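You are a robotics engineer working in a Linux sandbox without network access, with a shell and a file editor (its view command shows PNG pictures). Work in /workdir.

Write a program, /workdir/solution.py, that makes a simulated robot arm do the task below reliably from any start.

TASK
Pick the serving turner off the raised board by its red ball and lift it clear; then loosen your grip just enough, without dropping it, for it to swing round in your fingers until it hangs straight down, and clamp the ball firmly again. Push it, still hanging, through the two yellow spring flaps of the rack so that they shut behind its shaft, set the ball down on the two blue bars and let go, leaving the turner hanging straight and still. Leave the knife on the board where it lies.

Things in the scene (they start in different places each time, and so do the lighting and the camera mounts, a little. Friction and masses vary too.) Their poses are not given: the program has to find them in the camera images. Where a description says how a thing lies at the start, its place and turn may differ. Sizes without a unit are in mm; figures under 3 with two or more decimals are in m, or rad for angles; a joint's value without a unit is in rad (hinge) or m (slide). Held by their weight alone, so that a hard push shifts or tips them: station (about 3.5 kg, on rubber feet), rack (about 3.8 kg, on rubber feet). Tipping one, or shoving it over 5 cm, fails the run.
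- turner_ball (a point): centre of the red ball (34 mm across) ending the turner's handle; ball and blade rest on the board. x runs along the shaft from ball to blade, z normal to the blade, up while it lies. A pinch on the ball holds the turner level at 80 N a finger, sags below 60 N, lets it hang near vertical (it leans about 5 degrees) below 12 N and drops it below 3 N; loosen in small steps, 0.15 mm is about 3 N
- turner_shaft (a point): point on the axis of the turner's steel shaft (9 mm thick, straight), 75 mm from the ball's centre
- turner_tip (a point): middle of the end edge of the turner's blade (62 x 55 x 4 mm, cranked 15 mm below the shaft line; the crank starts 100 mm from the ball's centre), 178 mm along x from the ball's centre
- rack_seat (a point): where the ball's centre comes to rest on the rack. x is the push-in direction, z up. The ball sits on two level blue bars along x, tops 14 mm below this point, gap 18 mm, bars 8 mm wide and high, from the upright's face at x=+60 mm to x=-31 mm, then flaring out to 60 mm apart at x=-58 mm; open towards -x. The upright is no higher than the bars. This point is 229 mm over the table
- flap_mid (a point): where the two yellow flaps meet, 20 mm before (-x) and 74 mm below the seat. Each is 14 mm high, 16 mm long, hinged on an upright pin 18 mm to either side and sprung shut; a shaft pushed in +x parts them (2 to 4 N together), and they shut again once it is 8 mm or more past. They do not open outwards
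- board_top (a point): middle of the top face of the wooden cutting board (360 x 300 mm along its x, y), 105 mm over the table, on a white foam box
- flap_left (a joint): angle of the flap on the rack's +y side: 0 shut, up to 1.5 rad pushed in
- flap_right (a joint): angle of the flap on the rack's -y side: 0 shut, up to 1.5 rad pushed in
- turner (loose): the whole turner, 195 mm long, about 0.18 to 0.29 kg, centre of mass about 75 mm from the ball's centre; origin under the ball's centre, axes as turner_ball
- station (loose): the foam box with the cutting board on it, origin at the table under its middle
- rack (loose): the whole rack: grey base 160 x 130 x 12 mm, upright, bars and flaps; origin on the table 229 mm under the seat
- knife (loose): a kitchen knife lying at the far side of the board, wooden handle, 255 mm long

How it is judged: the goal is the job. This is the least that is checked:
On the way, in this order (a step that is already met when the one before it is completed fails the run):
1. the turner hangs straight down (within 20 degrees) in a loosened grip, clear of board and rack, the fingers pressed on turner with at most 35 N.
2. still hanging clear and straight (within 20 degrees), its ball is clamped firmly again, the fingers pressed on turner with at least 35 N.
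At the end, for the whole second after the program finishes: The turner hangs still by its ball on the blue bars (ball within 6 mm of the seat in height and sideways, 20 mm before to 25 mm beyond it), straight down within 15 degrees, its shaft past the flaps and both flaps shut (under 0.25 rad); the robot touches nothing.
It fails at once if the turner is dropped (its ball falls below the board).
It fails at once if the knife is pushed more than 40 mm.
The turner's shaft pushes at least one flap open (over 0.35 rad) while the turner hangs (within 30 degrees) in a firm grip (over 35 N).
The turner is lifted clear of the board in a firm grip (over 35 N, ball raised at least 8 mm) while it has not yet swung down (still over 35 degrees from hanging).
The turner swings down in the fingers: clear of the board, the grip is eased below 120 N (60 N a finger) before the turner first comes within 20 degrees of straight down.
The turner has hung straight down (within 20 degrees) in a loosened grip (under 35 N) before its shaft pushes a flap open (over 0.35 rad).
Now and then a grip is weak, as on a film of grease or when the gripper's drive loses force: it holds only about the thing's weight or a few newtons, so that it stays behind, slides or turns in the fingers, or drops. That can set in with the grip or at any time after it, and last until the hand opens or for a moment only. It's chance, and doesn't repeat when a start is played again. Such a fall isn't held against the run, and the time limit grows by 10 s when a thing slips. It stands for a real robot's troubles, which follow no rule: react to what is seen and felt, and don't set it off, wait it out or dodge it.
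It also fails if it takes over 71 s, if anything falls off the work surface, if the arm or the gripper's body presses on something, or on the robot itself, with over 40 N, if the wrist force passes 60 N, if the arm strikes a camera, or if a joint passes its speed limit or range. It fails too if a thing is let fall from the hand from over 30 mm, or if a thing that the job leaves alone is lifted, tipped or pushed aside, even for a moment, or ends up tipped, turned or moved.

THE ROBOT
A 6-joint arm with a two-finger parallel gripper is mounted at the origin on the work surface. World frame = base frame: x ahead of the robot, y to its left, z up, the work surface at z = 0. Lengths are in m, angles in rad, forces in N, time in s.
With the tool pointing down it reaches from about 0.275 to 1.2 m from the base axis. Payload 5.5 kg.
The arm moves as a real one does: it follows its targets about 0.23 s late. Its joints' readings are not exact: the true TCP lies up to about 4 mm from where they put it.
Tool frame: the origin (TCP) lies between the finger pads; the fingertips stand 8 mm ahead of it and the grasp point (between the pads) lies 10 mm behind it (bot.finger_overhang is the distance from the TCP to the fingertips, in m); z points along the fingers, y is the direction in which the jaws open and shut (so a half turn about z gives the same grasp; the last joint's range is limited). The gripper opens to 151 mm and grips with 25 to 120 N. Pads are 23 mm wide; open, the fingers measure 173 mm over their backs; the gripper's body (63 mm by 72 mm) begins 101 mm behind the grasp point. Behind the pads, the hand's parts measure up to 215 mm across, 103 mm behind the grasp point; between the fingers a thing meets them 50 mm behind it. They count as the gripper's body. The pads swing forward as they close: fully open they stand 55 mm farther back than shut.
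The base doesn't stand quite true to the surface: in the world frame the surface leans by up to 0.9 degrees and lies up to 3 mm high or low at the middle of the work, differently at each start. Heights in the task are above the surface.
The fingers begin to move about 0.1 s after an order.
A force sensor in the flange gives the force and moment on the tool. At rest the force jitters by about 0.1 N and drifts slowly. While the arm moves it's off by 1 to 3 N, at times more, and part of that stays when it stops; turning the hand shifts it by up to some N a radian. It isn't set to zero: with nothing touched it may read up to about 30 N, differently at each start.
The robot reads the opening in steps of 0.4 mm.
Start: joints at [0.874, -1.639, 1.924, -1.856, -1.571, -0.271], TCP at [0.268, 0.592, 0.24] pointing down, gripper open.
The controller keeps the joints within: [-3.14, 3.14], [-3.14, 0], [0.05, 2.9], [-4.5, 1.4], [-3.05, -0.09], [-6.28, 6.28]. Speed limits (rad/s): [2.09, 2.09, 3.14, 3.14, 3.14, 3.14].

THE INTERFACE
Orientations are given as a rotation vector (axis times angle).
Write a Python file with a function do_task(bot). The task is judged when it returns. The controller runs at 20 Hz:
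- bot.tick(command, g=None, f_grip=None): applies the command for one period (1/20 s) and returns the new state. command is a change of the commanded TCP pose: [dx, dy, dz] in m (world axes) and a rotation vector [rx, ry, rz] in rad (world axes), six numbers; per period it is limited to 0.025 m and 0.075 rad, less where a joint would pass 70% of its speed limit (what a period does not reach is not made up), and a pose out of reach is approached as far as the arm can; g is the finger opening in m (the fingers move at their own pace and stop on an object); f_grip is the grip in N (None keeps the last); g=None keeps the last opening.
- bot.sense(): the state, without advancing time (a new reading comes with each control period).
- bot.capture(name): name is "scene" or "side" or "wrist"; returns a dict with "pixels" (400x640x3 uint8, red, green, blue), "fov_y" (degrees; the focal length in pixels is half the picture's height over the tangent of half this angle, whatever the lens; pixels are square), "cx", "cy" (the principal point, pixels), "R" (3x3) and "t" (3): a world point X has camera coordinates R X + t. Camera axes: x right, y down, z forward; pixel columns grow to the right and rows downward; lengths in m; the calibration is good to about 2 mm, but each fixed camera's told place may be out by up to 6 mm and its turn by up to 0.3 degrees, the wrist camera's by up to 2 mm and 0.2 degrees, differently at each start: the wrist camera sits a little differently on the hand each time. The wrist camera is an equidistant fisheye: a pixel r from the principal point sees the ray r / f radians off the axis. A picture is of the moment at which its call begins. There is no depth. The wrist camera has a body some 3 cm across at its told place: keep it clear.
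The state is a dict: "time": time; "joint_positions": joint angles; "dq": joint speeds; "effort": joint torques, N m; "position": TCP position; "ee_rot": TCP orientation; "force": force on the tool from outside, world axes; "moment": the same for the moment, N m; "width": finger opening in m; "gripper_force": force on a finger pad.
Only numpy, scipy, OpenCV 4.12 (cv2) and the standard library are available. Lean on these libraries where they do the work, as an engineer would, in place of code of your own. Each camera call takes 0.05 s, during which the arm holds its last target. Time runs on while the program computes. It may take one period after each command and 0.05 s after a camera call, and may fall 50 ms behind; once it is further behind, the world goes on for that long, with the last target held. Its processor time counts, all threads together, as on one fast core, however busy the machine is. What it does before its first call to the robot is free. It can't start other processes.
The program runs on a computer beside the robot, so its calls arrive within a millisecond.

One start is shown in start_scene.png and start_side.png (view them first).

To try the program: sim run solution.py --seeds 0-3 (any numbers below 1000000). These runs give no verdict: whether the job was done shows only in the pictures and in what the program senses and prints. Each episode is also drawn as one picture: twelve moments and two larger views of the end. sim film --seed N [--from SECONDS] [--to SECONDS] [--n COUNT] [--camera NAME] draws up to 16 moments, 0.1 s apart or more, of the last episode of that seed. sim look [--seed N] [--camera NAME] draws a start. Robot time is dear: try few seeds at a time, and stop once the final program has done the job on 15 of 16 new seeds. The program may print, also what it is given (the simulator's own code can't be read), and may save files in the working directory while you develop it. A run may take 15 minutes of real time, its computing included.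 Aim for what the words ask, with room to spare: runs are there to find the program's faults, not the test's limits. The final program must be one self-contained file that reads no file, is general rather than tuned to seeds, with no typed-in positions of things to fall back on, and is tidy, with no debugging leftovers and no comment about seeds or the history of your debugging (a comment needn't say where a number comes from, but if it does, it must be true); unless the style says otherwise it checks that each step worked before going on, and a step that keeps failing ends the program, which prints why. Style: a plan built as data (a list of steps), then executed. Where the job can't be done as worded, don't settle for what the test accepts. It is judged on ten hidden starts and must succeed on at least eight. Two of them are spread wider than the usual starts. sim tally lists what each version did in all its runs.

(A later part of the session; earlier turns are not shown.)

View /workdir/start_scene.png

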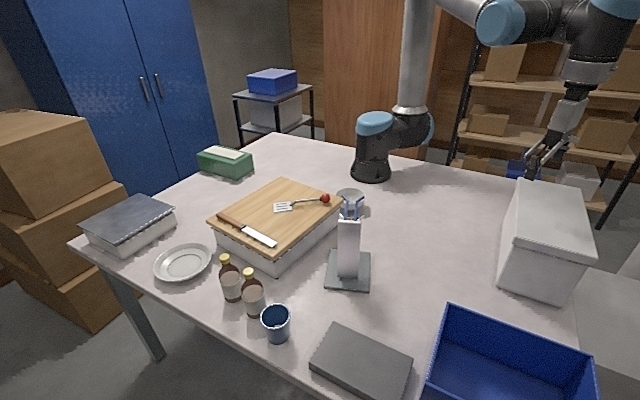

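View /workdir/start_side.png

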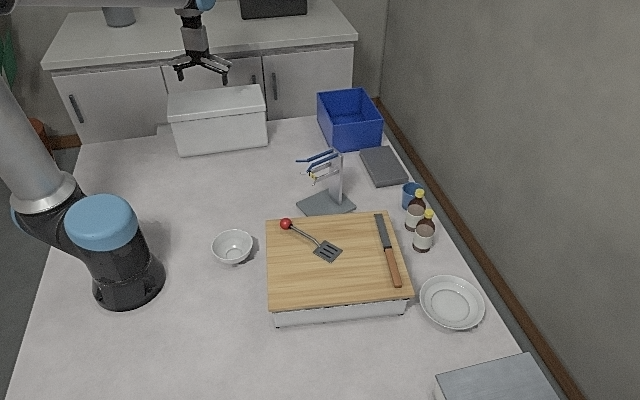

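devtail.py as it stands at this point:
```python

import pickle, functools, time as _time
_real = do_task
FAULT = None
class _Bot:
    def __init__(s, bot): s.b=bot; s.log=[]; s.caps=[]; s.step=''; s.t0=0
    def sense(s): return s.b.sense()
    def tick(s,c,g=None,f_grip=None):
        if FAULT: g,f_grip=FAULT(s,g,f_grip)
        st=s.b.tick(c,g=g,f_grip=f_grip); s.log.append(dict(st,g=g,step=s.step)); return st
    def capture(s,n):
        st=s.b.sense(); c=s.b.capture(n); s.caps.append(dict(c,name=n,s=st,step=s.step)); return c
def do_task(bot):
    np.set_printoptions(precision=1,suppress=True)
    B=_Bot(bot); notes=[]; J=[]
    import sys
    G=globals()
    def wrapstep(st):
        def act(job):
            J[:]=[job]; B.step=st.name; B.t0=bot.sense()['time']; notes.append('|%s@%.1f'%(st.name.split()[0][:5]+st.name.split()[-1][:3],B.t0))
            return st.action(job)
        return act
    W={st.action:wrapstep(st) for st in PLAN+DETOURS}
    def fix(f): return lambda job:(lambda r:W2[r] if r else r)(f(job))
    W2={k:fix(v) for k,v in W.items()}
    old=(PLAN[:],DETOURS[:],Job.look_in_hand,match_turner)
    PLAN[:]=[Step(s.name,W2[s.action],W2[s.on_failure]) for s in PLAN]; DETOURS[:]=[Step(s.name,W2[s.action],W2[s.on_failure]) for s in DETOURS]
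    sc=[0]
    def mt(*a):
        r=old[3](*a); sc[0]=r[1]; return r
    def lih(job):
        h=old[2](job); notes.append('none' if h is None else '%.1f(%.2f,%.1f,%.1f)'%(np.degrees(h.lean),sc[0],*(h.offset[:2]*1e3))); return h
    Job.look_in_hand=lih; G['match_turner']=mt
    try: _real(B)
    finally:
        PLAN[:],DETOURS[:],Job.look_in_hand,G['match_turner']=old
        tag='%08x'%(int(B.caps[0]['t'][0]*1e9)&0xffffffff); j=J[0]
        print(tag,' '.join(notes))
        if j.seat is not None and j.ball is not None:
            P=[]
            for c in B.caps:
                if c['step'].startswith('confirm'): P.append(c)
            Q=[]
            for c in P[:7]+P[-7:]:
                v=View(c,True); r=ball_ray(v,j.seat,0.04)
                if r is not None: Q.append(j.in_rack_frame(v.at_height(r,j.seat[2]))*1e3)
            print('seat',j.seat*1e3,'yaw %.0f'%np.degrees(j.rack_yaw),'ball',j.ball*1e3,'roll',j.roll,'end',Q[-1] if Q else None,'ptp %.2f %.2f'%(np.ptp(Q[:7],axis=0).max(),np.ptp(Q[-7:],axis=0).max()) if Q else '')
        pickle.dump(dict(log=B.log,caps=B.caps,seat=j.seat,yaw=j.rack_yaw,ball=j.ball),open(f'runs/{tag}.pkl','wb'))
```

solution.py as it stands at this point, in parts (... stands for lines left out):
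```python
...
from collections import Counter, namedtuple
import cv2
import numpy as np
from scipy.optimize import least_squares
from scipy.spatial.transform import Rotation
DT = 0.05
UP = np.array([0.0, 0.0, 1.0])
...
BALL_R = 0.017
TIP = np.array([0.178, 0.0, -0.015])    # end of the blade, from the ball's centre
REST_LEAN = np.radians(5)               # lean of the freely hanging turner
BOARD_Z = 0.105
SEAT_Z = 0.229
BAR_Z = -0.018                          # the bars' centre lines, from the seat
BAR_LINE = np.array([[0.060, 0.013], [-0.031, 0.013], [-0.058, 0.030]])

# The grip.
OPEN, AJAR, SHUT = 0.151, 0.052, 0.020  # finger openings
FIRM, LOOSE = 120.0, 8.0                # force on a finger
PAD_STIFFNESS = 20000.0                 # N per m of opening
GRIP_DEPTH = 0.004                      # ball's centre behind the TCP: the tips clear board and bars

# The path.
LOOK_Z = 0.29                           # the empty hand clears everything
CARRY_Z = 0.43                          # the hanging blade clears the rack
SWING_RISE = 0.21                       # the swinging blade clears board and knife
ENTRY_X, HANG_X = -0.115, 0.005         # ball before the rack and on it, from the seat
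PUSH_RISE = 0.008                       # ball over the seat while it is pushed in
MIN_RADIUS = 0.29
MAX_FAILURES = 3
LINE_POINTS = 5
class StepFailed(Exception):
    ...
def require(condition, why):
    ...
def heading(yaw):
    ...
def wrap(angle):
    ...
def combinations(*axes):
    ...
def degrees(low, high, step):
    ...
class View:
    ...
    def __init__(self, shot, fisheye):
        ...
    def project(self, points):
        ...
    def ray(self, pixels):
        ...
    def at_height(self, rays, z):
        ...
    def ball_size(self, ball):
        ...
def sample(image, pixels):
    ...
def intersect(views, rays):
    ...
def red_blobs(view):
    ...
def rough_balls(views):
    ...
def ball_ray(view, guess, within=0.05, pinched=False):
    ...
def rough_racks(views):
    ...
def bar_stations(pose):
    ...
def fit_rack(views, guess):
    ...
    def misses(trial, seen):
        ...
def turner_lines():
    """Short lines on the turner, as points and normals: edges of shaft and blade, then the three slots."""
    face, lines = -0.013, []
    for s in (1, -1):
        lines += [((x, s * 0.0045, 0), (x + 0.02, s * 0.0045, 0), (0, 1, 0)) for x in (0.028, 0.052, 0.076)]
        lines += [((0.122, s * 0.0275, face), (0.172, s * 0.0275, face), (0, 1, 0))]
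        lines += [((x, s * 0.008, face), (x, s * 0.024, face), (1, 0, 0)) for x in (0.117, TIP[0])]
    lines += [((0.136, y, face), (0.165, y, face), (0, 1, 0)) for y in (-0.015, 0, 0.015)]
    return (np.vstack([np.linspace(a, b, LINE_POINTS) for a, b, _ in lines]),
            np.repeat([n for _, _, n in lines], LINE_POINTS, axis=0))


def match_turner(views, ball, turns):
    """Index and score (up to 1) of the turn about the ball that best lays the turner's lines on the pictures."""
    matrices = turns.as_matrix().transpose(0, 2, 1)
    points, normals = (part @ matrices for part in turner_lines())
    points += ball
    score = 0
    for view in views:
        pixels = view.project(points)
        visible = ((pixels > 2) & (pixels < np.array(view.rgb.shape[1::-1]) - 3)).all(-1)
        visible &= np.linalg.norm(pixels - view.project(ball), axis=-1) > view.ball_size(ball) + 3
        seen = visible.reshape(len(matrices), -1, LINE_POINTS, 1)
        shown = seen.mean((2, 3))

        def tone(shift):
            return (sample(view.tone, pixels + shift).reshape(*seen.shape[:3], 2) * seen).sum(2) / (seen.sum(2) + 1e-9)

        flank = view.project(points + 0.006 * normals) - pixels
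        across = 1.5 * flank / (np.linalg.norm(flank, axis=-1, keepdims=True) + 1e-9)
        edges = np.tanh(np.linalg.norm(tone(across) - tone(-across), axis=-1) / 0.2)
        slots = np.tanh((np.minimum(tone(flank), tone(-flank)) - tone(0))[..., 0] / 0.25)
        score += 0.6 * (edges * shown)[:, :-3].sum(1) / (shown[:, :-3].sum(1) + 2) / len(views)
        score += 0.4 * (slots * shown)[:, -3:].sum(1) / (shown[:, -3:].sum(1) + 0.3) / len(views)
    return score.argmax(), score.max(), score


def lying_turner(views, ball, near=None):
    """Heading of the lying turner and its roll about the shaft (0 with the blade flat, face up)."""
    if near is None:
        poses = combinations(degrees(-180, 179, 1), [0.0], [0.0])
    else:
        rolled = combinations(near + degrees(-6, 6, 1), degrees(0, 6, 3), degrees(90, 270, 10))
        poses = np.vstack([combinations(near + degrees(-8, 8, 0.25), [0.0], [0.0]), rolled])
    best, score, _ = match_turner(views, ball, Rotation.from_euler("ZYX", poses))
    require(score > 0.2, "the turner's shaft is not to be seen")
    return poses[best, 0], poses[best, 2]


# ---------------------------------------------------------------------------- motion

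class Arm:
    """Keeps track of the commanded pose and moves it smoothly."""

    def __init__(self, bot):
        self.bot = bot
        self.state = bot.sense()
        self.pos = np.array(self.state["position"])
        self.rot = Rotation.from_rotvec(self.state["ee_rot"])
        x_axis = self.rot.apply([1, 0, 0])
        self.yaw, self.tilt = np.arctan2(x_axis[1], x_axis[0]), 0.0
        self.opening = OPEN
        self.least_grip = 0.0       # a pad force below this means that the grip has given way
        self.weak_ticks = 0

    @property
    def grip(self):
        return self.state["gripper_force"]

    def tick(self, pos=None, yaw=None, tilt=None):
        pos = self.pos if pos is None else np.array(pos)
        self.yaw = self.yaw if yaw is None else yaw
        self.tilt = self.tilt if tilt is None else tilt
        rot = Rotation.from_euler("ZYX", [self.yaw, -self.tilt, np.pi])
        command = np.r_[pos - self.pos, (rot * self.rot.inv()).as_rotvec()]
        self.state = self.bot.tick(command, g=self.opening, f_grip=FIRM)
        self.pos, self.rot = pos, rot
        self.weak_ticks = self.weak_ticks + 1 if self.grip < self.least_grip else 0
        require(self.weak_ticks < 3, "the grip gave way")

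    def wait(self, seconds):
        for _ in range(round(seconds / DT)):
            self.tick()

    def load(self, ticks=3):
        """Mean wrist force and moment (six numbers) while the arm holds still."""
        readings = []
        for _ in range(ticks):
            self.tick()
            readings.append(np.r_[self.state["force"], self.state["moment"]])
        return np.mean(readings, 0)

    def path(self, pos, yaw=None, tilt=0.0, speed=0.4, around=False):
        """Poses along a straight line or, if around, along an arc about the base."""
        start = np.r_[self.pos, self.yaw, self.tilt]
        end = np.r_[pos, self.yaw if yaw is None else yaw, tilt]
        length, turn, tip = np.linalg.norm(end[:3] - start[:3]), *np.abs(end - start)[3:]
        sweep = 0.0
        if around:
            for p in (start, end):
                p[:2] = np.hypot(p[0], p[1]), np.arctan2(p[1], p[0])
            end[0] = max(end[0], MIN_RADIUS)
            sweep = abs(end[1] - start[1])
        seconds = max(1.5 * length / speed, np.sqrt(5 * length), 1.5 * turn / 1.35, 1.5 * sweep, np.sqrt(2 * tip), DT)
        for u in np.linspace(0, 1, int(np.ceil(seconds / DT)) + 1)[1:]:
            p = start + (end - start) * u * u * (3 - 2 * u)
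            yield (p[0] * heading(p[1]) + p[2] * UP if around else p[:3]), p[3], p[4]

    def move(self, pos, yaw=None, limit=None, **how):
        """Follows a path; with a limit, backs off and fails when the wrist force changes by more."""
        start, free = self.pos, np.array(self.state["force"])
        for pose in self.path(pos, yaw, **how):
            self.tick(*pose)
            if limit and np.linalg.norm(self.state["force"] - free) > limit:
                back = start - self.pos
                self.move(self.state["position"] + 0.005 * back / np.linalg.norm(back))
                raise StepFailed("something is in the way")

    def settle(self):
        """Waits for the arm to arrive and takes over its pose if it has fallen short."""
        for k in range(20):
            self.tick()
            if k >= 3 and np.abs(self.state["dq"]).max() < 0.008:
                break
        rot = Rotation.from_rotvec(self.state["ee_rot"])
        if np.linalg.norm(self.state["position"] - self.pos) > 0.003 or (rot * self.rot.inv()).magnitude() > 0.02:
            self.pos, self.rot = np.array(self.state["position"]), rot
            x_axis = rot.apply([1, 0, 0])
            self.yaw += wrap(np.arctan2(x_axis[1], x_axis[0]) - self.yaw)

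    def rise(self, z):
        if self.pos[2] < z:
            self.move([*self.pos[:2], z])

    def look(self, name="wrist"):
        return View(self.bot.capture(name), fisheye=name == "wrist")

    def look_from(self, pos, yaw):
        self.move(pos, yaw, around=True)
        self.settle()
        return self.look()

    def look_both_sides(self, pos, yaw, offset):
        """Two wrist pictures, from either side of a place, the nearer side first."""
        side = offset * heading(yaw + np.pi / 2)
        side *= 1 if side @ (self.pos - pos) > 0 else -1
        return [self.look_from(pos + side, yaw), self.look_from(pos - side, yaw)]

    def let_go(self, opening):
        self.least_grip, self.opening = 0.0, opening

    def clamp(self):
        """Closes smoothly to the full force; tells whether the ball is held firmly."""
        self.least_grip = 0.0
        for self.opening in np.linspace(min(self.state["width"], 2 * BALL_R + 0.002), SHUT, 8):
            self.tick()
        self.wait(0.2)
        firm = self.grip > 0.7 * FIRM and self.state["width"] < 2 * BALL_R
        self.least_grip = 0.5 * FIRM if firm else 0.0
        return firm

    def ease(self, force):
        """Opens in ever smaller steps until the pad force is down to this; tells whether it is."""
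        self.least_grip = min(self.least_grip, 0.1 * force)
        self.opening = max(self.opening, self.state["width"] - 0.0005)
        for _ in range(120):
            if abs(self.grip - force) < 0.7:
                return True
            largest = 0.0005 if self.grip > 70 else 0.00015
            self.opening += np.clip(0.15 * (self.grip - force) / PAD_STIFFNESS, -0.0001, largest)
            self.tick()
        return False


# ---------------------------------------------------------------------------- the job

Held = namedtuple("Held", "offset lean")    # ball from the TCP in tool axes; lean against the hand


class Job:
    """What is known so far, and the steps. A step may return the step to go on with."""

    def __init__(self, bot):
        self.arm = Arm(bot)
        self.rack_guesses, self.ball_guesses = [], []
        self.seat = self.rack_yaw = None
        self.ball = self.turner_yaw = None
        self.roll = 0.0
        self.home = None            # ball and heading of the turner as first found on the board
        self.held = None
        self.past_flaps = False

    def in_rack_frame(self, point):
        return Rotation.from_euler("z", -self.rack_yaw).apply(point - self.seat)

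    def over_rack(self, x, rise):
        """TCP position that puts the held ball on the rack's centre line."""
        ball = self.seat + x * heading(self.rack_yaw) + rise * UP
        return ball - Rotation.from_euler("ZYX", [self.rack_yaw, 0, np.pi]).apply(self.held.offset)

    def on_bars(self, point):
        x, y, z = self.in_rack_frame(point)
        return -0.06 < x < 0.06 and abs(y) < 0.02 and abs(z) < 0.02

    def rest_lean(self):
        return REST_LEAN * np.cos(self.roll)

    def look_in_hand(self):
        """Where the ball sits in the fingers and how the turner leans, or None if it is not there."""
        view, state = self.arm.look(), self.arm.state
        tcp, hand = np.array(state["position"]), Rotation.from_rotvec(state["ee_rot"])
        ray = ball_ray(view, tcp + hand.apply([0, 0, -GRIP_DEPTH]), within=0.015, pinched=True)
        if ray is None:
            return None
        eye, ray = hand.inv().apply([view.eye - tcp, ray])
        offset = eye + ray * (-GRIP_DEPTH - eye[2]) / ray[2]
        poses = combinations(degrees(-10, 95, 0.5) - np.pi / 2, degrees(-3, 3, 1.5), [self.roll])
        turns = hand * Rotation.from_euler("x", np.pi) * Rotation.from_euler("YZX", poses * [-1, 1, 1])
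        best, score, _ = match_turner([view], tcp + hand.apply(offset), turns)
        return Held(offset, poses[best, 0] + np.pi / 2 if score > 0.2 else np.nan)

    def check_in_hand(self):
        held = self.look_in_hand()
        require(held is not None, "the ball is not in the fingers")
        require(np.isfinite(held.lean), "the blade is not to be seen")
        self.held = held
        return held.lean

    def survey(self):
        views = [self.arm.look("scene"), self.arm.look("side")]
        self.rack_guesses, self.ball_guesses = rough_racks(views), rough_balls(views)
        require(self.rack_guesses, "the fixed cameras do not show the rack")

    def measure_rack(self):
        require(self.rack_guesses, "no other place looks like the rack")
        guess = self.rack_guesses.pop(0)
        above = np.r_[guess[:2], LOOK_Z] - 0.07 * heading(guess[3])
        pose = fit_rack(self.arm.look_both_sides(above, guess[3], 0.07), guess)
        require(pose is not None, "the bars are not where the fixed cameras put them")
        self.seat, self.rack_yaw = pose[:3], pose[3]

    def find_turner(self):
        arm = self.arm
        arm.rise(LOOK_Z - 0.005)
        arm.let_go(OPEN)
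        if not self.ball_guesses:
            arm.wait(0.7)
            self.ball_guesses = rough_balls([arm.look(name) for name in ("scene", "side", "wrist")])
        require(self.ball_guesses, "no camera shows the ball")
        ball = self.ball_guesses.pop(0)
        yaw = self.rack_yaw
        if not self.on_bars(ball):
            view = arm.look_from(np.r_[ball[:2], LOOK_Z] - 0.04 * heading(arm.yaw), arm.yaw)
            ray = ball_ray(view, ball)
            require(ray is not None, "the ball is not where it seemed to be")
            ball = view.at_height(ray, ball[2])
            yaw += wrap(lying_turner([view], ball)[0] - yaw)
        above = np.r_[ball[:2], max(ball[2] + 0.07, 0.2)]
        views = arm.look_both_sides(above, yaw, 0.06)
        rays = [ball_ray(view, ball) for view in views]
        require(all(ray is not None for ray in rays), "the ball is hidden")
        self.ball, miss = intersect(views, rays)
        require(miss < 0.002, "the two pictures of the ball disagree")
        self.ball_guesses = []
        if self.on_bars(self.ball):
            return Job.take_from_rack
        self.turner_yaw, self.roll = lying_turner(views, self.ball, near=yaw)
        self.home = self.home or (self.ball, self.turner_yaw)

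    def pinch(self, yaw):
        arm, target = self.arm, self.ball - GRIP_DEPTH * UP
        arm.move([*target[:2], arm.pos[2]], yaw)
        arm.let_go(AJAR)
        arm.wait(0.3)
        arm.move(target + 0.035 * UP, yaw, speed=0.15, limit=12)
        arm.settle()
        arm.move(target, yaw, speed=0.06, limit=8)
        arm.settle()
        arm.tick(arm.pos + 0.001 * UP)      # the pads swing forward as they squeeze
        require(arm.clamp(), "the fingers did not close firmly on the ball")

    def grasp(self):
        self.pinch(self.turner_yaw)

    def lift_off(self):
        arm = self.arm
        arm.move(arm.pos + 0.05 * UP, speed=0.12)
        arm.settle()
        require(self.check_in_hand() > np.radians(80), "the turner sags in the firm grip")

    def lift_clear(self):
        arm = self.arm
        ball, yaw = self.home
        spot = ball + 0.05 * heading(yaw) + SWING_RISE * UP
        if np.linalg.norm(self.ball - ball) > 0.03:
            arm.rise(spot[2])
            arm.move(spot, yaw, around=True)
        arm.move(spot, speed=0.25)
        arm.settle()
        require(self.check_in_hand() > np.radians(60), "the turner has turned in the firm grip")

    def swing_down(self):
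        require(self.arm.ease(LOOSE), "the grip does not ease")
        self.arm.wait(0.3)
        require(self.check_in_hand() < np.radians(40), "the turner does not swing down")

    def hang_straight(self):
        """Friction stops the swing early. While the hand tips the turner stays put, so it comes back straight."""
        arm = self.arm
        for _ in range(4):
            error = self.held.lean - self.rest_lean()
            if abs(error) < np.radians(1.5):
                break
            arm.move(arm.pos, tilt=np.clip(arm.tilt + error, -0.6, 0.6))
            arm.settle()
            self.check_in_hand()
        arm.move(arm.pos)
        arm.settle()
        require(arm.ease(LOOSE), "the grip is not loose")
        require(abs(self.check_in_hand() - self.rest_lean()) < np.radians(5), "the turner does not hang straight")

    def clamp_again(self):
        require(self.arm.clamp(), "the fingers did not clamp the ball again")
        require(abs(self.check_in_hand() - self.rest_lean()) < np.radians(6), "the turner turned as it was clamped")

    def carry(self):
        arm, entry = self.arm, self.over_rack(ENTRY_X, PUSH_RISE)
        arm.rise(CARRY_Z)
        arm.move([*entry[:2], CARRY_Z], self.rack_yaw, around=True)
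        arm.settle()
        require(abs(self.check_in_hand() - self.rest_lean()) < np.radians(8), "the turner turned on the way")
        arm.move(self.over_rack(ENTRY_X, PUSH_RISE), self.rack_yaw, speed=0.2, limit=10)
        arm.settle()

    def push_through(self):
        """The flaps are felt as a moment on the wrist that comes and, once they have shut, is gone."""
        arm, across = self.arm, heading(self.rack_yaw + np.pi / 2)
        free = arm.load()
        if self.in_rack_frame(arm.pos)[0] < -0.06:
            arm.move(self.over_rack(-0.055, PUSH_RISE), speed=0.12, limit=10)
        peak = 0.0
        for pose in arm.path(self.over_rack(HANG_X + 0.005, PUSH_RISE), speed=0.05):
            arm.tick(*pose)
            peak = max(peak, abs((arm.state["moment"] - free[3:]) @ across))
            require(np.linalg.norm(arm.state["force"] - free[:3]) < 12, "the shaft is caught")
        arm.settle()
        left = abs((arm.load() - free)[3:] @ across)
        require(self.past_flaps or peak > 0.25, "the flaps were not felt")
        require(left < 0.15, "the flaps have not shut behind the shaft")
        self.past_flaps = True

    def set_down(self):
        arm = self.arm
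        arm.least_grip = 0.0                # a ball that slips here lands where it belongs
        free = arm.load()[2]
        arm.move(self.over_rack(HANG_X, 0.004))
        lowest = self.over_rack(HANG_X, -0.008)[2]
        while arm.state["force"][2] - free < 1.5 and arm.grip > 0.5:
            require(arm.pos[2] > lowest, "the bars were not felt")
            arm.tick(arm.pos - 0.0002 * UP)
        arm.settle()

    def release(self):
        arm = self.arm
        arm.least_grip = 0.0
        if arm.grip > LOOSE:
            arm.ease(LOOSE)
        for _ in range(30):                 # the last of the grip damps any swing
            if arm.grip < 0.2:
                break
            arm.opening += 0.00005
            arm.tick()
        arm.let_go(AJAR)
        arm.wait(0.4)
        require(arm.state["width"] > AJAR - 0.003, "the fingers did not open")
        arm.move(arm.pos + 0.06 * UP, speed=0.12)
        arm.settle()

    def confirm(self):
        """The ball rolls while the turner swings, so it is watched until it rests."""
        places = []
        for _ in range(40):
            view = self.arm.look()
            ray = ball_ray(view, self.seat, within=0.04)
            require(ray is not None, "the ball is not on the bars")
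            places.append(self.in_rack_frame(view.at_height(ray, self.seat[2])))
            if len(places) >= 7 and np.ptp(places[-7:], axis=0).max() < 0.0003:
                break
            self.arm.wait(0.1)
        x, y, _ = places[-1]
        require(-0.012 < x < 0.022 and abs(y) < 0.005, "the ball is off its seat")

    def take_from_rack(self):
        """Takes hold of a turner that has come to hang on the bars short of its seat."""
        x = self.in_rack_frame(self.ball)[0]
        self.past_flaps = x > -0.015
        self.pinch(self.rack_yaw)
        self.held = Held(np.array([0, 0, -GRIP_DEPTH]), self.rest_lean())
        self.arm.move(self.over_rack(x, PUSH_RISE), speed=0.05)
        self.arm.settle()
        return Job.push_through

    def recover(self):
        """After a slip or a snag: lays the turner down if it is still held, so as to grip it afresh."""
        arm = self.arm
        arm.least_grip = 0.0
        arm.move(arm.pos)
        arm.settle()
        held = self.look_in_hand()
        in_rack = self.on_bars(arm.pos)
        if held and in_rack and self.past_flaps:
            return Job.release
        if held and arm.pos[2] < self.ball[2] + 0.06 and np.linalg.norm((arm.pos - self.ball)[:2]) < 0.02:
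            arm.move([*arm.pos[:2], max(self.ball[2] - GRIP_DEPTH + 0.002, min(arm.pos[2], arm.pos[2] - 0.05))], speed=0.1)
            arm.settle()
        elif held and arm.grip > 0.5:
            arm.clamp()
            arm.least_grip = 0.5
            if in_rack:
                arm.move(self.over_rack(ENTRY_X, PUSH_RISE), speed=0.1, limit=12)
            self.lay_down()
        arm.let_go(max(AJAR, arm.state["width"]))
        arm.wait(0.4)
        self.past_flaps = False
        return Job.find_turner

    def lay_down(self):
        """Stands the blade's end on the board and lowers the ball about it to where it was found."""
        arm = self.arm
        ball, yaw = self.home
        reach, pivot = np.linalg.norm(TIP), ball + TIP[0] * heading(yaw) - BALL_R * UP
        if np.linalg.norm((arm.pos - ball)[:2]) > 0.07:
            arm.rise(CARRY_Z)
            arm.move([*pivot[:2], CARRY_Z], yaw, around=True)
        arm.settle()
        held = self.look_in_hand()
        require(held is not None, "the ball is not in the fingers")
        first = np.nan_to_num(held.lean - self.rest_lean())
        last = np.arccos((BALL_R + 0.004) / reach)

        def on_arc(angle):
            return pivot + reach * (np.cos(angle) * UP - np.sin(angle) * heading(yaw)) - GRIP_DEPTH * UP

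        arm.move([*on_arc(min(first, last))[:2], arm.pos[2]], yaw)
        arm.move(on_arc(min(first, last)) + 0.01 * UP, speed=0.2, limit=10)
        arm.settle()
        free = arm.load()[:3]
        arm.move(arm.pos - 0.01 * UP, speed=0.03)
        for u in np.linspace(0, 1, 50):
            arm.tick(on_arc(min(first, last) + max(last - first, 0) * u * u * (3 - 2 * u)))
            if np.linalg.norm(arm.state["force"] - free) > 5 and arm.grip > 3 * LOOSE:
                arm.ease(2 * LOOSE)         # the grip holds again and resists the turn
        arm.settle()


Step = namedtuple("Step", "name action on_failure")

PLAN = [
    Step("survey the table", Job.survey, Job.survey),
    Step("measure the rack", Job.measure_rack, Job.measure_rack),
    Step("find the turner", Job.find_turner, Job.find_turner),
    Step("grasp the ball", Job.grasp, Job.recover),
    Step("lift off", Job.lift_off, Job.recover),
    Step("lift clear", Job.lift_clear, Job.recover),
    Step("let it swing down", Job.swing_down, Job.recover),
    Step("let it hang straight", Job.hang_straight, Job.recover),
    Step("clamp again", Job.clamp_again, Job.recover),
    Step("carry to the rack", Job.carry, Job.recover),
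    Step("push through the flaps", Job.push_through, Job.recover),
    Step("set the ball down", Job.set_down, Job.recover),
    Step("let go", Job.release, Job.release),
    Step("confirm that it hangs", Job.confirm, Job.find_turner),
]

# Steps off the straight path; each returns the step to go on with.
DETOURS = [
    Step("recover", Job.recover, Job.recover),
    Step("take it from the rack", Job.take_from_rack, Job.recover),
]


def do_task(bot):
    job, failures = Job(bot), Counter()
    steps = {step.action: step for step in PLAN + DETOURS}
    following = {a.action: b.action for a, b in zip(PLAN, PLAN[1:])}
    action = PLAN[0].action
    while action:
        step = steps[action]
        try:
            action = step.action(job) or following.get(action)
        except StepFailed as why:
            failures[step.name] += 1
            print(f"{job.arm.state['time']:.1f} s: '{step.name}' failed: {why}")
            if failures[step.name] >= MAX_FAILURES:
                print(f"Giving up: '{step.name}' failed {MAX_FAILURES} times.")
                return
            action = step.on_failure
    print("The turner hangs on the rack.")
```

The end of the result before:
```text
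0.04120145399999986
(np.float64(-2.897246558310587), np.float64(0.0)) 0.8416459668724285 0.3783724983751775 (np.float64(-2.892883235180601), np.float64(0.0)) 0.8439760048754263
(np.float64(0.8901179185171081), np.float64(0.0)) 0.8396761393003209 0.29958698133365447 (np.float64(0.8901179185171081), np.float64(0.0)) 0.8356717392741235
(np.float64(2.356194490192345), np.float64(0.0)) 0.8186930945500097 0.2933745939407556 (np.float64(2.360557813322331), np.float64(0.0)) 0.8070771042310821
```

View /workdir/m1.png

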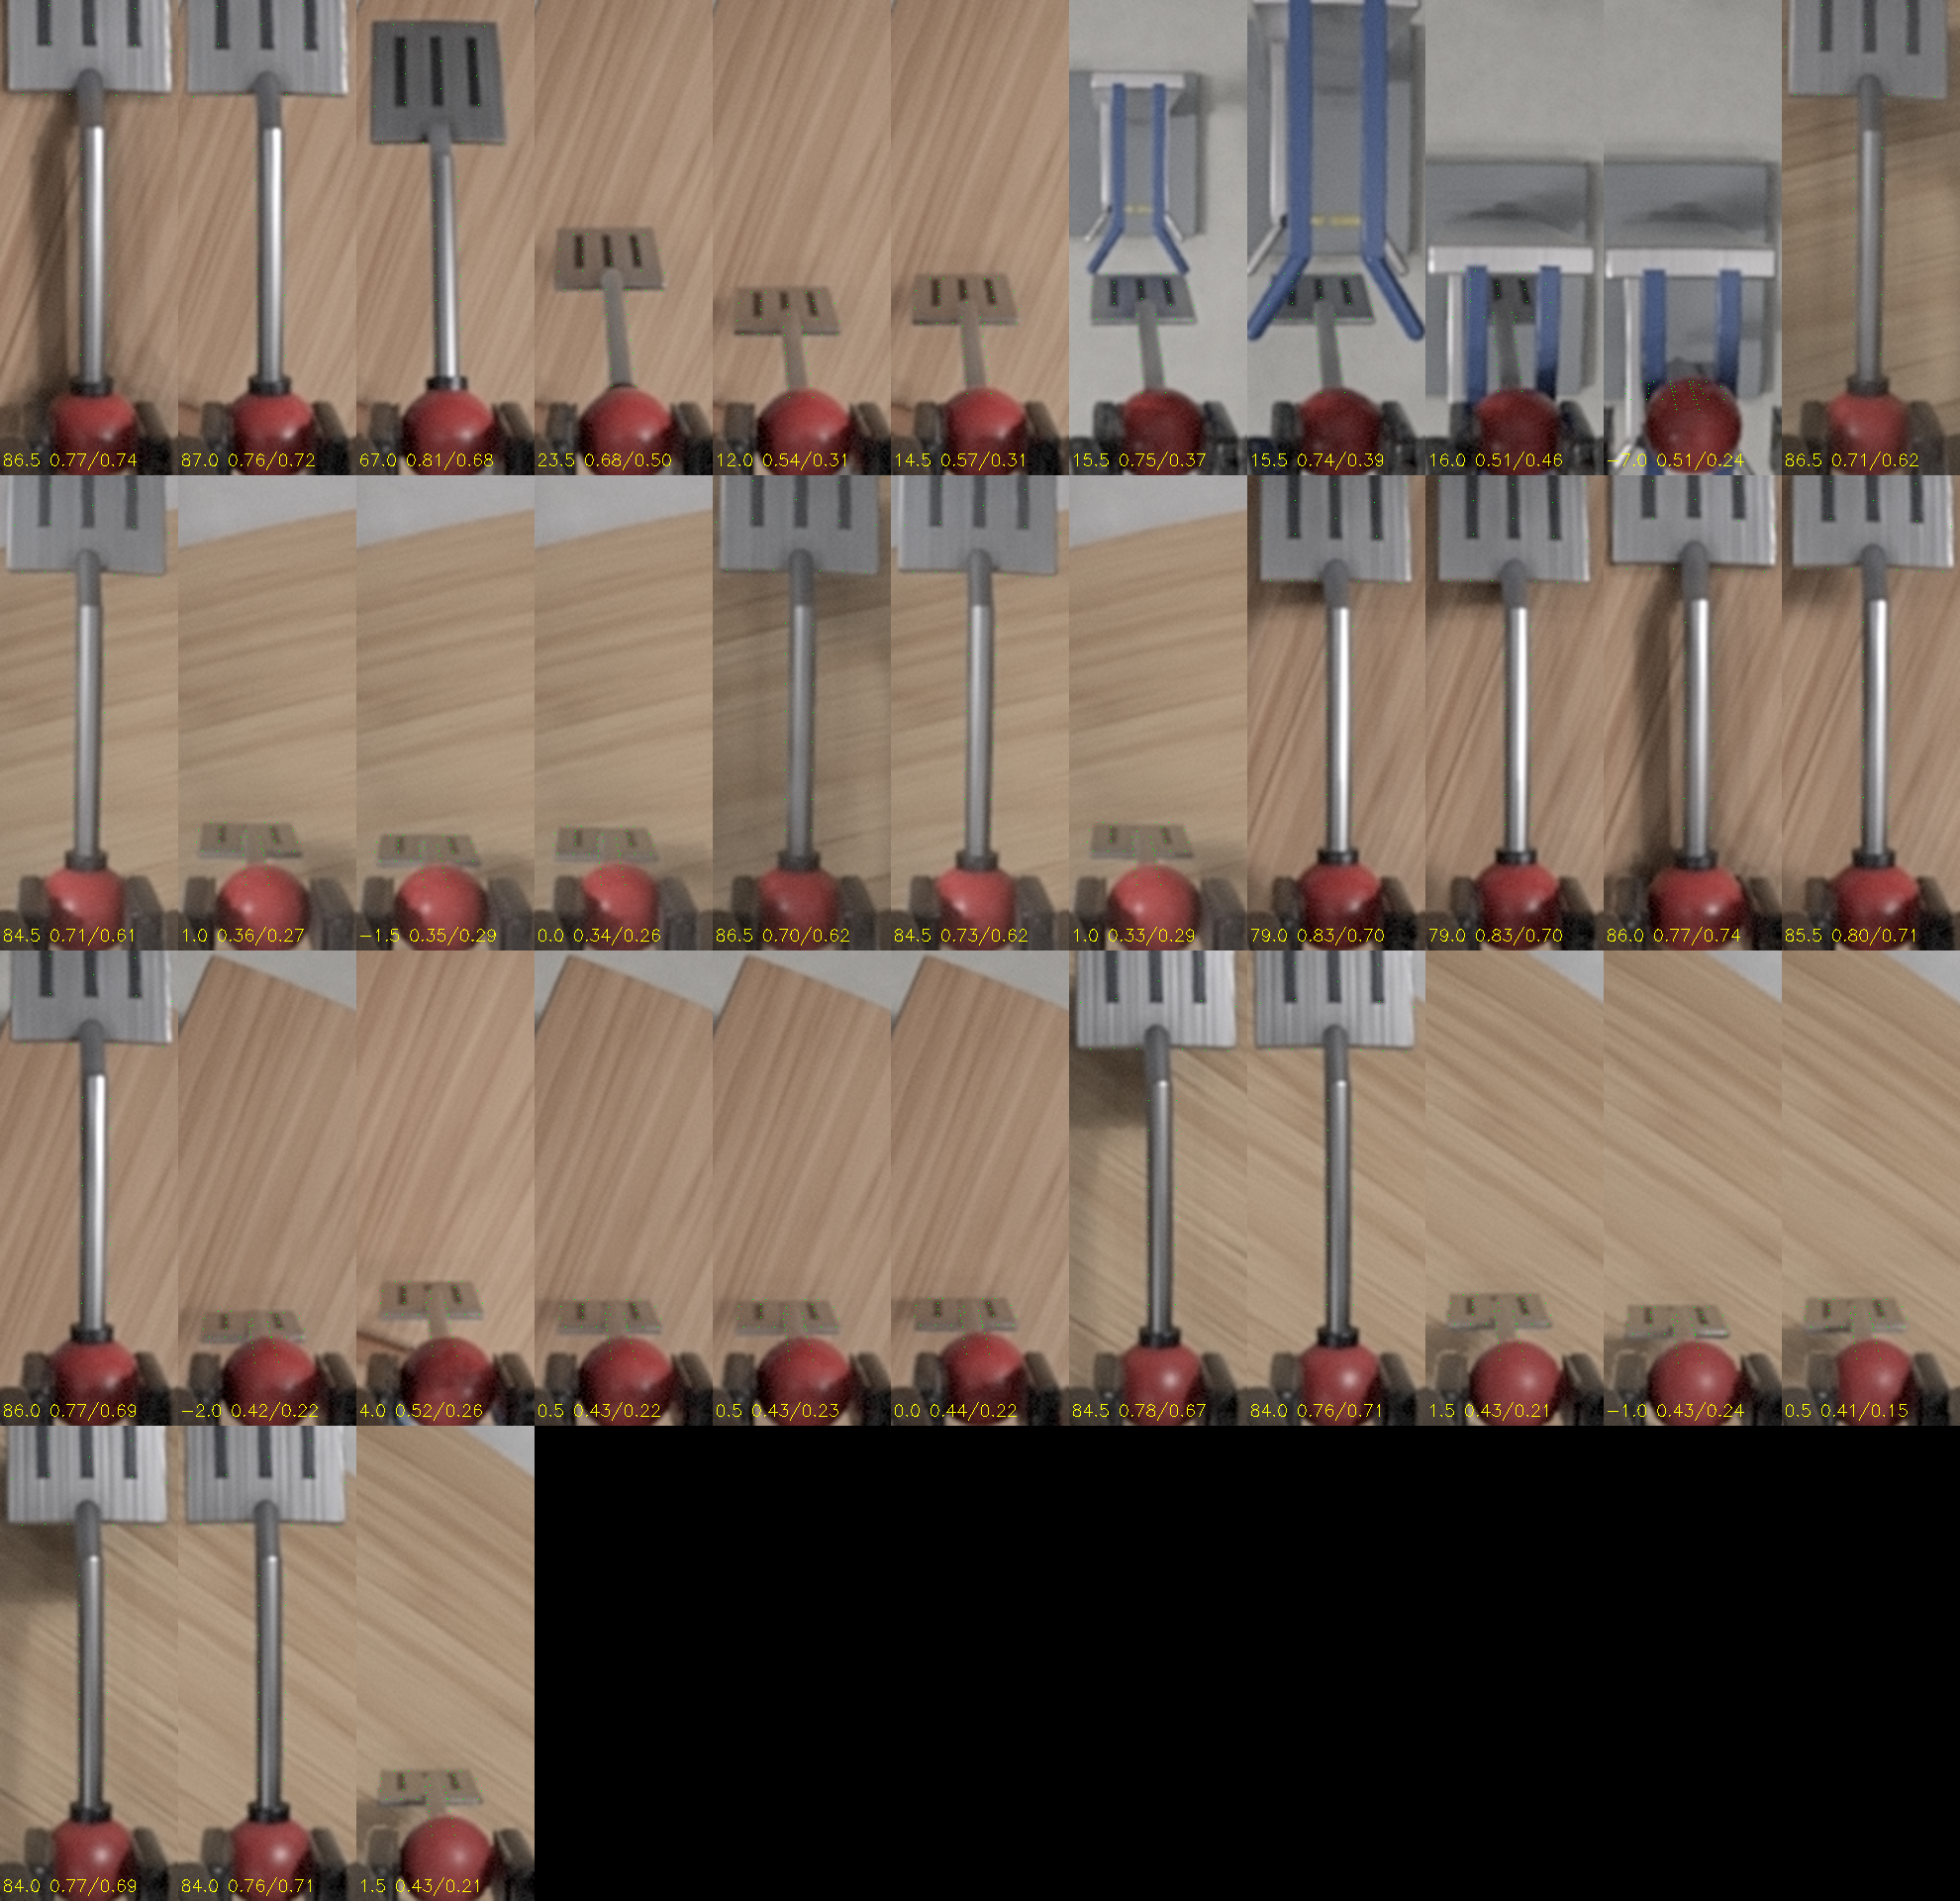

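```bash
cd /workdir; python3 - <<'E'
s=open('solution.py').read()
def rep(a,b,n=1):
    global s
    assert s.count(a)==n,(a,s.count(a))
    s=s.replace(a,b)
rep("then the three slots.","then the two outer slots.")
rep("for y in (-0.015, 0, 0.015)]","for y in (-0.015, 0.015)]")
s=s.replace("[:, :-3]","[:, :-2]").replace("[:, -3:]","[:, -2:]")
rep("score.max(), score","score.max()")
s=s.replace("best, score, _ = match","best, score = match")
rep('require(score > 0.2, "the turner\'s shaft','require(score > 0.25, "the turner\'s shaft')
rep("GRIP_DEPTH = 0.004 ","GRIP_DEPTH = 0.005 ")
rep("FIRM, LOOSE = 120.0, 8.0                # force on a finger","FIRM, LOOSE, LOOSEST = 120.0, 8.0, 5.0  # force on a finger")
rep("DT = 0.05\n","DT = 0.05\nTIME_LIMIT = 71.0\n")
rep("largest = 0.0005 if self.grip > 70 else 0.00015","largest = np.interp(self.grip, [45, 65, 90], [0.00008, 0.00015, 0.0005])")
rep("if abs(self.grip - force) < 0.7:","if abs(self.grip - force) < 0.1 * force:")
rep('''    def path(self, pos, yaw=None, tilt=0.0,''','''    def path(self, pos, yaw=None, tilt=None,''')
rep("self.yaw if yaw is None else yaw, tilt]","self.yaw if yaw is None else yaw, self.tilt if tilt is None else tilt]")
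rep("self.move(pos, yaw, around=True)\n        self.settle()","self.move(pos, yaw, tilt=0.0, around=True)\n        self.settle()")
rep('rot = Rotation.from_euler("ZYX", [self.yaw, -self.tilt, np.pi])','rot = hand_rotation(self.yaw, self.tilt)')
rep('''class Arm:
''','''def hand_rotation(yaw, tilt):
    """The hand pointing down, tilted so that the fingers lean towards its heading."""
    return Rotation.from_euler("ZYX", [yaw, -tilt, np.pi])


class Arm:
''')
rep('''back = start - self.pos
                self.move(self.state["position"] + 0.005 * back / np.linalg.norm(back))''','''back = start - self.pos
                self.move(self.state["position"] + 0.005 * back / (np.linalg.norm(back) + 1e-9), speed=1.0)''')
a=s.index('Held = namedtuple');b=s.index('Step = namedtuple')
s=s[:a]+'''class Job:
    """What is known so far, and the steps. A step may return the step to go on with."""

    def __init__(self, bot):
        self.arm = Arm(bot)
        self.rack_guesses, self.ball_guesses = [], []
        self.seat = self.rack_yaw = None
        self.ball = self.turner_yaw = None      # where the turner lay when last seen
        self.roll = 0.0
        self.home = None                        # ball and heading as first found on the board
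        self.laid_down = False                  # the turner has just been put where self.ball says
        self.offset = None                      # held ball from the TCP, in tool axes
        self.lean = np.nan                      # held turner's lean against the hand
        self.eased = self.hung = self.past_flaps = False

    # Geometry and sensing shared by the steps.

    def in_rack_frame(self, point):
        return Rotation.from_euler("z", -self.rack_yaw).apply(point - self.seat)

    def on_bars(self, point):
        x, y, z = self.in_rack_frame(point)
        return -0.06 < x < 0.06 and abs(y) < 0.02 and abs(z) < 0.02

    def seated(self, point):
        x, y, _ = self.in_rack_frame(point)
        return -0.012 < x < 0.022 and abs(y) < 0.005

    def over_rack(self, x, rise):
        """TCP position that puts the held ball on the rack's centre line."""
        ball = self.seat + x * heading(self.rack_yaw) + rise * UP
        return ball - hand_rotation(self.rack_yaw, self.arm.tilt).apply(self.offset)

    def off_rest(self):
        """How far the held turner is from hanging freely, were the hand upright."""
        return self.lean - REST_LEAN * np.cos(self.roll)

    def slid(self):
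        return self.offset[2] + GRIP_DEPTH

    def look_in_hand(self):
        """Updates offset and lean (nan if the blade is hidden); tells whether the ball is in the fingers."""
        view, state = self.arm.look(), self.arm.state
        tcp, hand = np.array(state["position"]), Rotation.from_rotvec(state["ee_rot"])
        ray = ball_ray(view, tcp + hand.apply([0, 0, -GRIP_DEPTH]), within=0.015, pinched=True)
        if ray is None:
            return False
        eye, ray = hand.inv().apply([view.eye - tcp, ray])
        depth = -GRIP_DEPTH                     # once gripped, a ball that shifts is taken to slide along the pads
        if self.offset is not None:
            depth = np.clip(eye[2] + ray[2] * (self.offset[0] - eye[0]) / ray[0], -0.02, 0.008)
        self.offset = eye + ray * (depth - eye[2]) / ray[2]
        poses = combinations(np.pi / 2 - degrees(-6, 95, 0.5), degrees(-4.5, 4.5, 1.5), [self.roll])
        turns = hand * Rotation.from_euler("x", np.pi) * Rotation.from_euler("YZX", poses)
        best, score = match_turner([view], tcp + hand.apply(self.offset), turns)
        self.lean = np.pi / 2 - poses[best, 0] if score > 0.25 else np.nan
        return True

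    def check_in_hand(self, slide=0.008):
        require(self.look_in_hand(), "the ball is not in the fingers")
        require(self.slid() < slide, "the ball has slid down the pads")

    def pinch(self, yaw):
        arm, target = self.arm, self.ball - GRIP_DEPTH * UP
        self.offset, self.eased, self.hung = None, False, False
        arm.let_go(AJAR)
        arm.move([*target[:2], max(target[2] + 0.04, arm.pos[2] - 0.04)], yaw)
        arm.settle()
        arm.move(target, yaw, speed=0.07, limit=8)
        arm.settle()
        require(arm.clamp(), "the fingers did not close firmly on the ball")
        self.check_in_hand()

    # The steps.

    def survey(self):
        views = [self.arm.look("scene"), self.arm.look("side")]
        self.rack_guesses, self.ball_guesses = rough_racks(views), rough_balls(views)
        require(self.rack_guesses, "the fixed cameras do not show the rack")

    def measure_rack(self):
        require(self.rack_guesses, "no other place looks like the rack")
        guess = self.rack_guesses.pop(0)
        above = np.r_[guess[:2], LOOK_Z] - 0.07 * heading(guess[3])
        pose = fit_rack(self.arm.look_both_sides(above, guess[3], 0.07), guess)
        require(pose is not None, "the bars are not where the fixed cameras put them")
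        self.seat, self.rack_yaw = pose[:3], pose[3]

    def search_turner(self):
        """Rough place of the ball and heading of the turner."""
        arm = self.arm
        arm.rise(LOOK_Z)
        arm.let_go(OPEN)
        if not self.ball_guesses:
            arm.wait(0.7)
            self.ball_guesses = rough_balls([arm.look(name) for name in ("scene", "side", "wrist")])
        require(self.ball_guesses, "no camera shows the ball")
        ball = self.ball_guesses.pop(0)
        if self.on_bars(ball):
            return ball, self.rack_yaw
        view = arm.look_from(np.r_[ball[:2], LOOK_Z] - 0.04 * heading(arm.yaw), arm.yaw)
        ray = ball_ray(view, ball)
        require(ray is not None, "the ball is not where it seemed to be")
        ball = view.at_height(ray, ball[2])
        return ball, self.rack_yaw + wrap(lying_turner([view], ball)[0] - self.rack_yaw)

    def find_turner(self):
        arm, known = self.arm, self.laid_down
        self.laid_down = False
        ball, yaw = (self.ball, self.turner_yaw) if known else self.search_turner()
        height = max(ball[2] + 0.07, 0.2)
        arm.rise(height)
        arm.let_go(OPEN)
        views = arm.look_both_sides(np.r_[ball[:2], height], yaw, 0.06)
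        rays = [ball_ray(view, ball) for view in views]
        require(all(ray is not None for ray in rays), "the ball is hidden")
        self.ball, miss = intersect(views, rays)
        require(miss < 0.002, "the two pictures of the ball disagree")
        self.ball_guesses = []
        if self.on_bars(self.ball):
            return Job.confirm if self.seated(self.ball) else Job.take_from_rack
        self.turner_yaw, self.roll = lying_turner(views, self.ball, near=yaw)
        self.home = self.home or (self.ball, self.turner_yaw)

    def grasp(self):
        self.pinch(self.turner_yaw)

    def lift_off(self):
        arm = self.arm
        arm.move(arm.pos + 0.06 * UP, speed=0.12)
        arm.settle()
        self.check_in_hand(slide=0.003)
        require(self.lean > np.radians(75), "the turner sags in the firm grip")

    def lift_clear(self):
        arm = self.arm
        ball, yaw = self.home
        spot = ball + 0.05 * heading(yaw) + SWING_RISE * UP
        if np.linalg.norm(self.ball - ball) > 0.03:
            arm.rise(spot[2])
            arm.move(spot, yaw, around=True)
        arm.move(spot, speed=0.25)
        arm.settle()
        self.check_in_hand(slide=0.004)
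        require(self.lean > np.radians(50), "the turner has turned in the firm grip")

    def swing_down(self):
        arm = self.arm
        self.eased, self.hung = True, False
        for force in (LOOSE, LOOSEST):          # a light turner in grippy pads needs the second
            require(arm.ease(force), "the grip does not ease")
            arm.wait(0.6)
            self.check_in_hand()
            if abs(self.off_rest()) < np.radians(6):
                break
        require(abs(self.lean) < np.radians(16), "the turner does not hang straight down")
        self.hung = True

    def clamp_again(self):
        require(self.arm.clamp(), "the fingers did not clamp the ball again")
        self.check_in_hand()
        require(abs(self.lean) < np.radians(16), "the turner turned as it was clamped")

    def carry(self):
        """Ends before the rack, the hand tilted so that the turner will not swing when let go."""
        arm, entry = self.arm, self.over_rack(ENTRY_X, PUSH_RISE)
        if np.linalg.norm((entry - arm.pos)[:2]) > 0.02 or abs(arm.yaw - self.rack_yaw) > 0.1:
            arm.rise(CARRY_Z)
            arm.move([*entry[:2], CARRY_Z], self.rack_yaw, around=True)
        arm.move(entry, self.rack_yaw, tilt=-self.off_rest(), speed=0.25, limit=12)
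        arm.settle()
        self.check_in_hand()
        require(abs(self.lean) < np.radians(16), "the turner turned on the way")
        arm.move(self.over_rack(ENTRY_X, PUSH_RISE), tilt=-self.off_rest())
        arm.settle()

    def push_through(self):
        """The flaps are felt as a moment on the wrist that comes and, once they have shut, is gone."""
        arm, across = self.arm, heading(self.rack_yaw + np.pi / 2)
        free = arm.load()
        if self.in_rack_frame(arm.pos)[0] < -0.06:
            arm.move(self.over_rack(-0.055, PUSH_RISE), speed=0.12, limit=10)
        peak = 0.0
        for pose in arm.path(self.over_rack(HANG_X + 0.003, PUSH_RISE), speed=0.06):
            arm.tick(*pose)
            peak = max(peak, abs((arm.state["moment"] - free[3:]) @ across))
            require(np.linalg.norm(arm.state["force"] - free[:3]) < 12, "the shaft is caught")
        arm.settle()
        left = abs((arm.load() - free)[3:] @ across)
        require(self.past_flaps or peak > 0.25, "the flaps were not felt")
        require(left < max(0.15, 0.3 * peak), "the flaps have not shut behind the shaft")
        self.past_flaps = True

    def set_down(self):
        arm = self.arm
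        arm.least_grip = 0.0                    # a ball that slips here lands where it belongs
        self.look_in_hand()
        free = arm.load()[2]
        arm.move(self.over_rack(HANG_X, 0.003))
        lowest = self.over_rack(HANG_X, -0.008)[2]
        while arm.state["force"][2] - free < 1.5 and arm.grip > 0.5:
            require(arm.pos[2] > lowest, "the bars were not felt")
            arm.tick(arm.pos - 0.0002 * UP)
        arm.settle()

    def release(self):
        arm = self.arm
        arm.least_grip = 0.0
        arm.opening = arm.state["width"]
        for _ in range(80):                     # the last of the grip damps any swing
            if arm.grip < 0.2:
                break
            arm.opening += np.interp(arm.grip, [3, 15, 60], [0.00003, 0.0001, 0.0005])
            arm.tick()
        arm.let_go(AJAR)
        arm.wait(0.3)
        require(arm.state["width"] > AJAR - 0.003, "the fingers did not open")
        arm.move(arm.pos + 0.06 * UP, speed=0.15)
        arm.settle()

    def confirm(self):
        """The ball rolls while the turner swings, so it is watched until it rests."""
        arm, places = self.arm, []
        while True:
            view = arm.look()
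            ray = ball_ray(view, self.seat, within=0.04)
            require(ray is not None, "the ball is not on the bars")
            places.append(view.at_height(ray, self.seat[2]))
            require(self.seated(places[-1]), "the ball is off its seat")
            if len(places) >= 7:
                if np.ptp(places[-7:], axis=0).max() < 0.0003:
                    return
                if arm.state["time"] > TIME_LIMIT - 2:
                    print("The turner still swings a little, and time is up.")
                    return
            arm.wait(0.1)

    # The detours.

    def take_from_rack(self):
        """Takes hold of a turner that has come to hang on the bars off its seat."""
        x = self.in_rack_frame(self.ball)[0]
        self.past_flaps = x > 0
        self.pinch(self.rack_yaw)
        self.eased = self.hung = True
        self.arm.move(self.over_rack(x, PUSH_RISE), speed=0.05)
        self.arm.settle()
        return Job.push_through

    def recover(self):
        """After a slip or a snag: goes on if the grip holds again, or else grips the turner afresh."""
        arm = self.arm
        arm.least_grip = 0.0
        arm.settle()
        holding = arm.grip > 0.5 and self.look_in_hand()
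        in_rack = self.on_bars(arm.pos)
        if holding and in_rack and self.past_flaps:
            return Job.set_down
        if holding and np.linalg.norm(arm.pos - self.ball) > GRIP_DEPTH + 0.003:
            firm = arm.clamp()
            arm.least_grip = 0.5
            if in_rack and not self.back_out():
                return Job.push_through
            if firm and self.eased and self.grip_holds():
                arm.least_grip = 0.5 * FIRM
                return Job.carry if self.hung and abs(self.lean) < np.radians(16) else Job.swing_down
            self.lay_down()
        else:
            self.laid_down = holding and not in_rack
        arm.let_go(max(AJAR, arm.state["width"]))
        arm.wait(0.3)
        self.past_flaps = False
        return Job.find_turner

    def back_out(self):
        """Draws the turner out of the rack, unless the flaps prove to have shut behind it."""
        try:
            self.arm.move(self.over_rack(-0.045, PUSH_RISE), speed=0.05, limit=6)
        except StepFailed:
            self.arm.settle()
            self.past_flaps = True
            return False
        self.arm.move(self.over_rack(ENTRY_X, PUSH_RISE), speed=0.15, limit=10)
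        return True

    def grip_holds(self):
        """Tilts the hand and sees whether the turner goes with it."""
        arm, leans = self.arm, []
        for tilt in (0.0, 0.2):
            arm.move(arm.pos, tilt=tilt)
            arm.settle()
            require(self.look_in_hand(), "the ball is not in the fingers")
            leans.append(self.lean)
        arm.move(arm.pos, tilt=0.0)
        hidden = np.isnan(leans).all()          # clamped leaning backwards, behind the ball
        return (hidden or abs(leans[1] - leans[0]) < np.radians(3)) and self.slid() < 0.007

    def lay_down(self):
        """Lowers the ball along an arc about the spot for the blade's end, which touches there whatever the lean."""
        arm = self.arm
        if np.linalg.norm((arm.pos - self.ball)[:2]) > 0.02 or self.eased:
            self.ball, self.turner_yaw = self.home
        yaw = self.turner_yaw
        reach = np.linalg.norm(TIP) + 0.002
        last = np.arccos(BALL_R / reach)
        pivot = self.ball + reach * np.sin(last) * heading(yaw) - (BALL_R - 0.003) * UP

        def on_arc(angle):
            ball = pivot + reach * (np.cos(angle) * UP - np.sin(angle) * heading(yaw))
            tilt = np.interp(angle, [0.5, 1.1], [0.5, 0.0])     # keeps a gripped turner from standing on end
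            return ball + max(self.offset[2], -GRIP_DEPTH) * UP, yaw, tilt

        first = min(self.lean - 0.15, last) if self.lean > 1.25 else 0.0
        start, _, tilt = on_arc(first)
        if np.linalg.norm((arm.pos - self.ball)[:2]) > 0.07:
            arm.rise(CARRY_Z)
            arm.move([*start[:2], CARRY_Z], yaw, around=True)
        arm.move([*start[:2], max(arm.pos[2], start[2])], yaw, tilt=tilt / 2)
        arm.move(start, tilt=tilt, speed=0.2)
        arm.settle()
        free = arm.rot.inv().apply(arm.state["force"])
        for u in np.linspace(0, 1, 12 + round(28 * (last - first))):
            arm.tick(*on_arc(first + (last - first) * u * u * (3 - 2 * u)))
            push = np.linalg.norm(arm.state["force"] - arm.rot.apply(free))
            if push > 10:                       # the grip resists the turn
                arm.opening = 2 * BALL_R - 0.0013
            if push > 30:
                return
        arm.settle()
        self.laid_down = True


'''+s[b:]
rep('''    Step("let it hang straight", Job.hang_straight, Job.recover),\n''','')
open('solution.py','w').write(s)
s=open('devtail.py').read()
rep("notes.append('none' if h is None else '%.1f(%.2f,%.1f,%.1f)'%(np.degrees(h.lean),sc[0],*(h.offset[:2]*1e3)))","notes.append('none' if not h else '%.1f(%.2f,y%.1f,s%.1f)'%(np.degrees(job.lean),sc[0],job.offset[1]*1e3,job.slid()*1e3))")
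rep("'ptp %.2f %.2f'%(","'mean %.2f ptp %.2f %.2f'%(np.mean(Q[:5],0)[0],")
open('devtail.py','w').write(s)
E
cat solution.py devtail.py > dev.py; sim run dev.py --seeds 1-2
```

```text
seed 1: ran (37.05 s, 0.4 s of it while the program computed)
  peaks (forces smoothed over 0.04 s; joint_speed as a share of its limit): {'wrist_N': 17.58, 'joint_speed': 0.64}
  printed:
    The turner hangs on the rack.
    0d65d9d3 |survetab@0.0 |measurac@0.4 |findtur@4.0 |graspbal@9.5 89.0(0.70,y-1.6,s-0.0) |liftoff@12.5 86.0(0.70,y-2.0,s-0.7) |liftcle@13.7 87.0(0.64,y-2.1,s-0.4) |letdow@15.3 11.0(0.50,y-2.4,s-2.0) 9.5(0.48,y-2.3,s-2.0) |clampaga@20.8 11.0(0.49,y-2.4,s-0.5) |carryrac@21.5 8.0(0.63,y-1.7,s2.6) |pushfla@26.3 |setdow@29.3 -5.5(0.50,y-1.6,s2.9) |letgo@30.0 |confihan@34.7
    seat [568.  174.7 229.3] yaw -4 ball [ 436.  -240.4  124.3] roll 0.0 end [4.3 0.1 0. ] mean 4.21 ptp 0.13 0.13
seed 2: ran (40.13 s, 0.38 s of it while the program computed)
  peaks (forces smoothed over 0.04 s; joint_speed as a share of its limit): {'wrist_N': 17.98, 'joint_speed': 0.43}
  printed:
    The turner hangs on the rack.
    105f04a7 |survetab@0.0 |measurac@0.4 |findtur@5.3 |graspbal@12.2 86.5(0.73,y0.7,s-0.0) |liftoff@15.2 85.5(0.73,y0.7,s0.6) |liftcle@16.4 87.0(0.74,y0.8,s0.5) |letdow@18.0 11.5(0.56,y0.7,s-1.4) 9.5(0.54,y0.6,s-1.5) |clampaga@23.6 12.0(0.56,y0.6,s0.3) |carryrac@24.2 12.0(0.71,y-0.0,s-1.5) |pushfla@29.7 |setdow@32.6 -5.5(0.55,y0.3,s-1.2) |letgo@33.3 |confihan@37.8
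    seat [ 558.8 -262.2  225. ] yaw -21 ball [561.1 156.1 123.3] roll 0.0 end [4.4 0.8 0. ] mean 4.40 ptp 0.09 0.09
seed 1 drawn, picture: /workdir/pics/film_23_1.png
seed 2 drawn, picture: /workdir/pics/film_23_2.png
2 run
```

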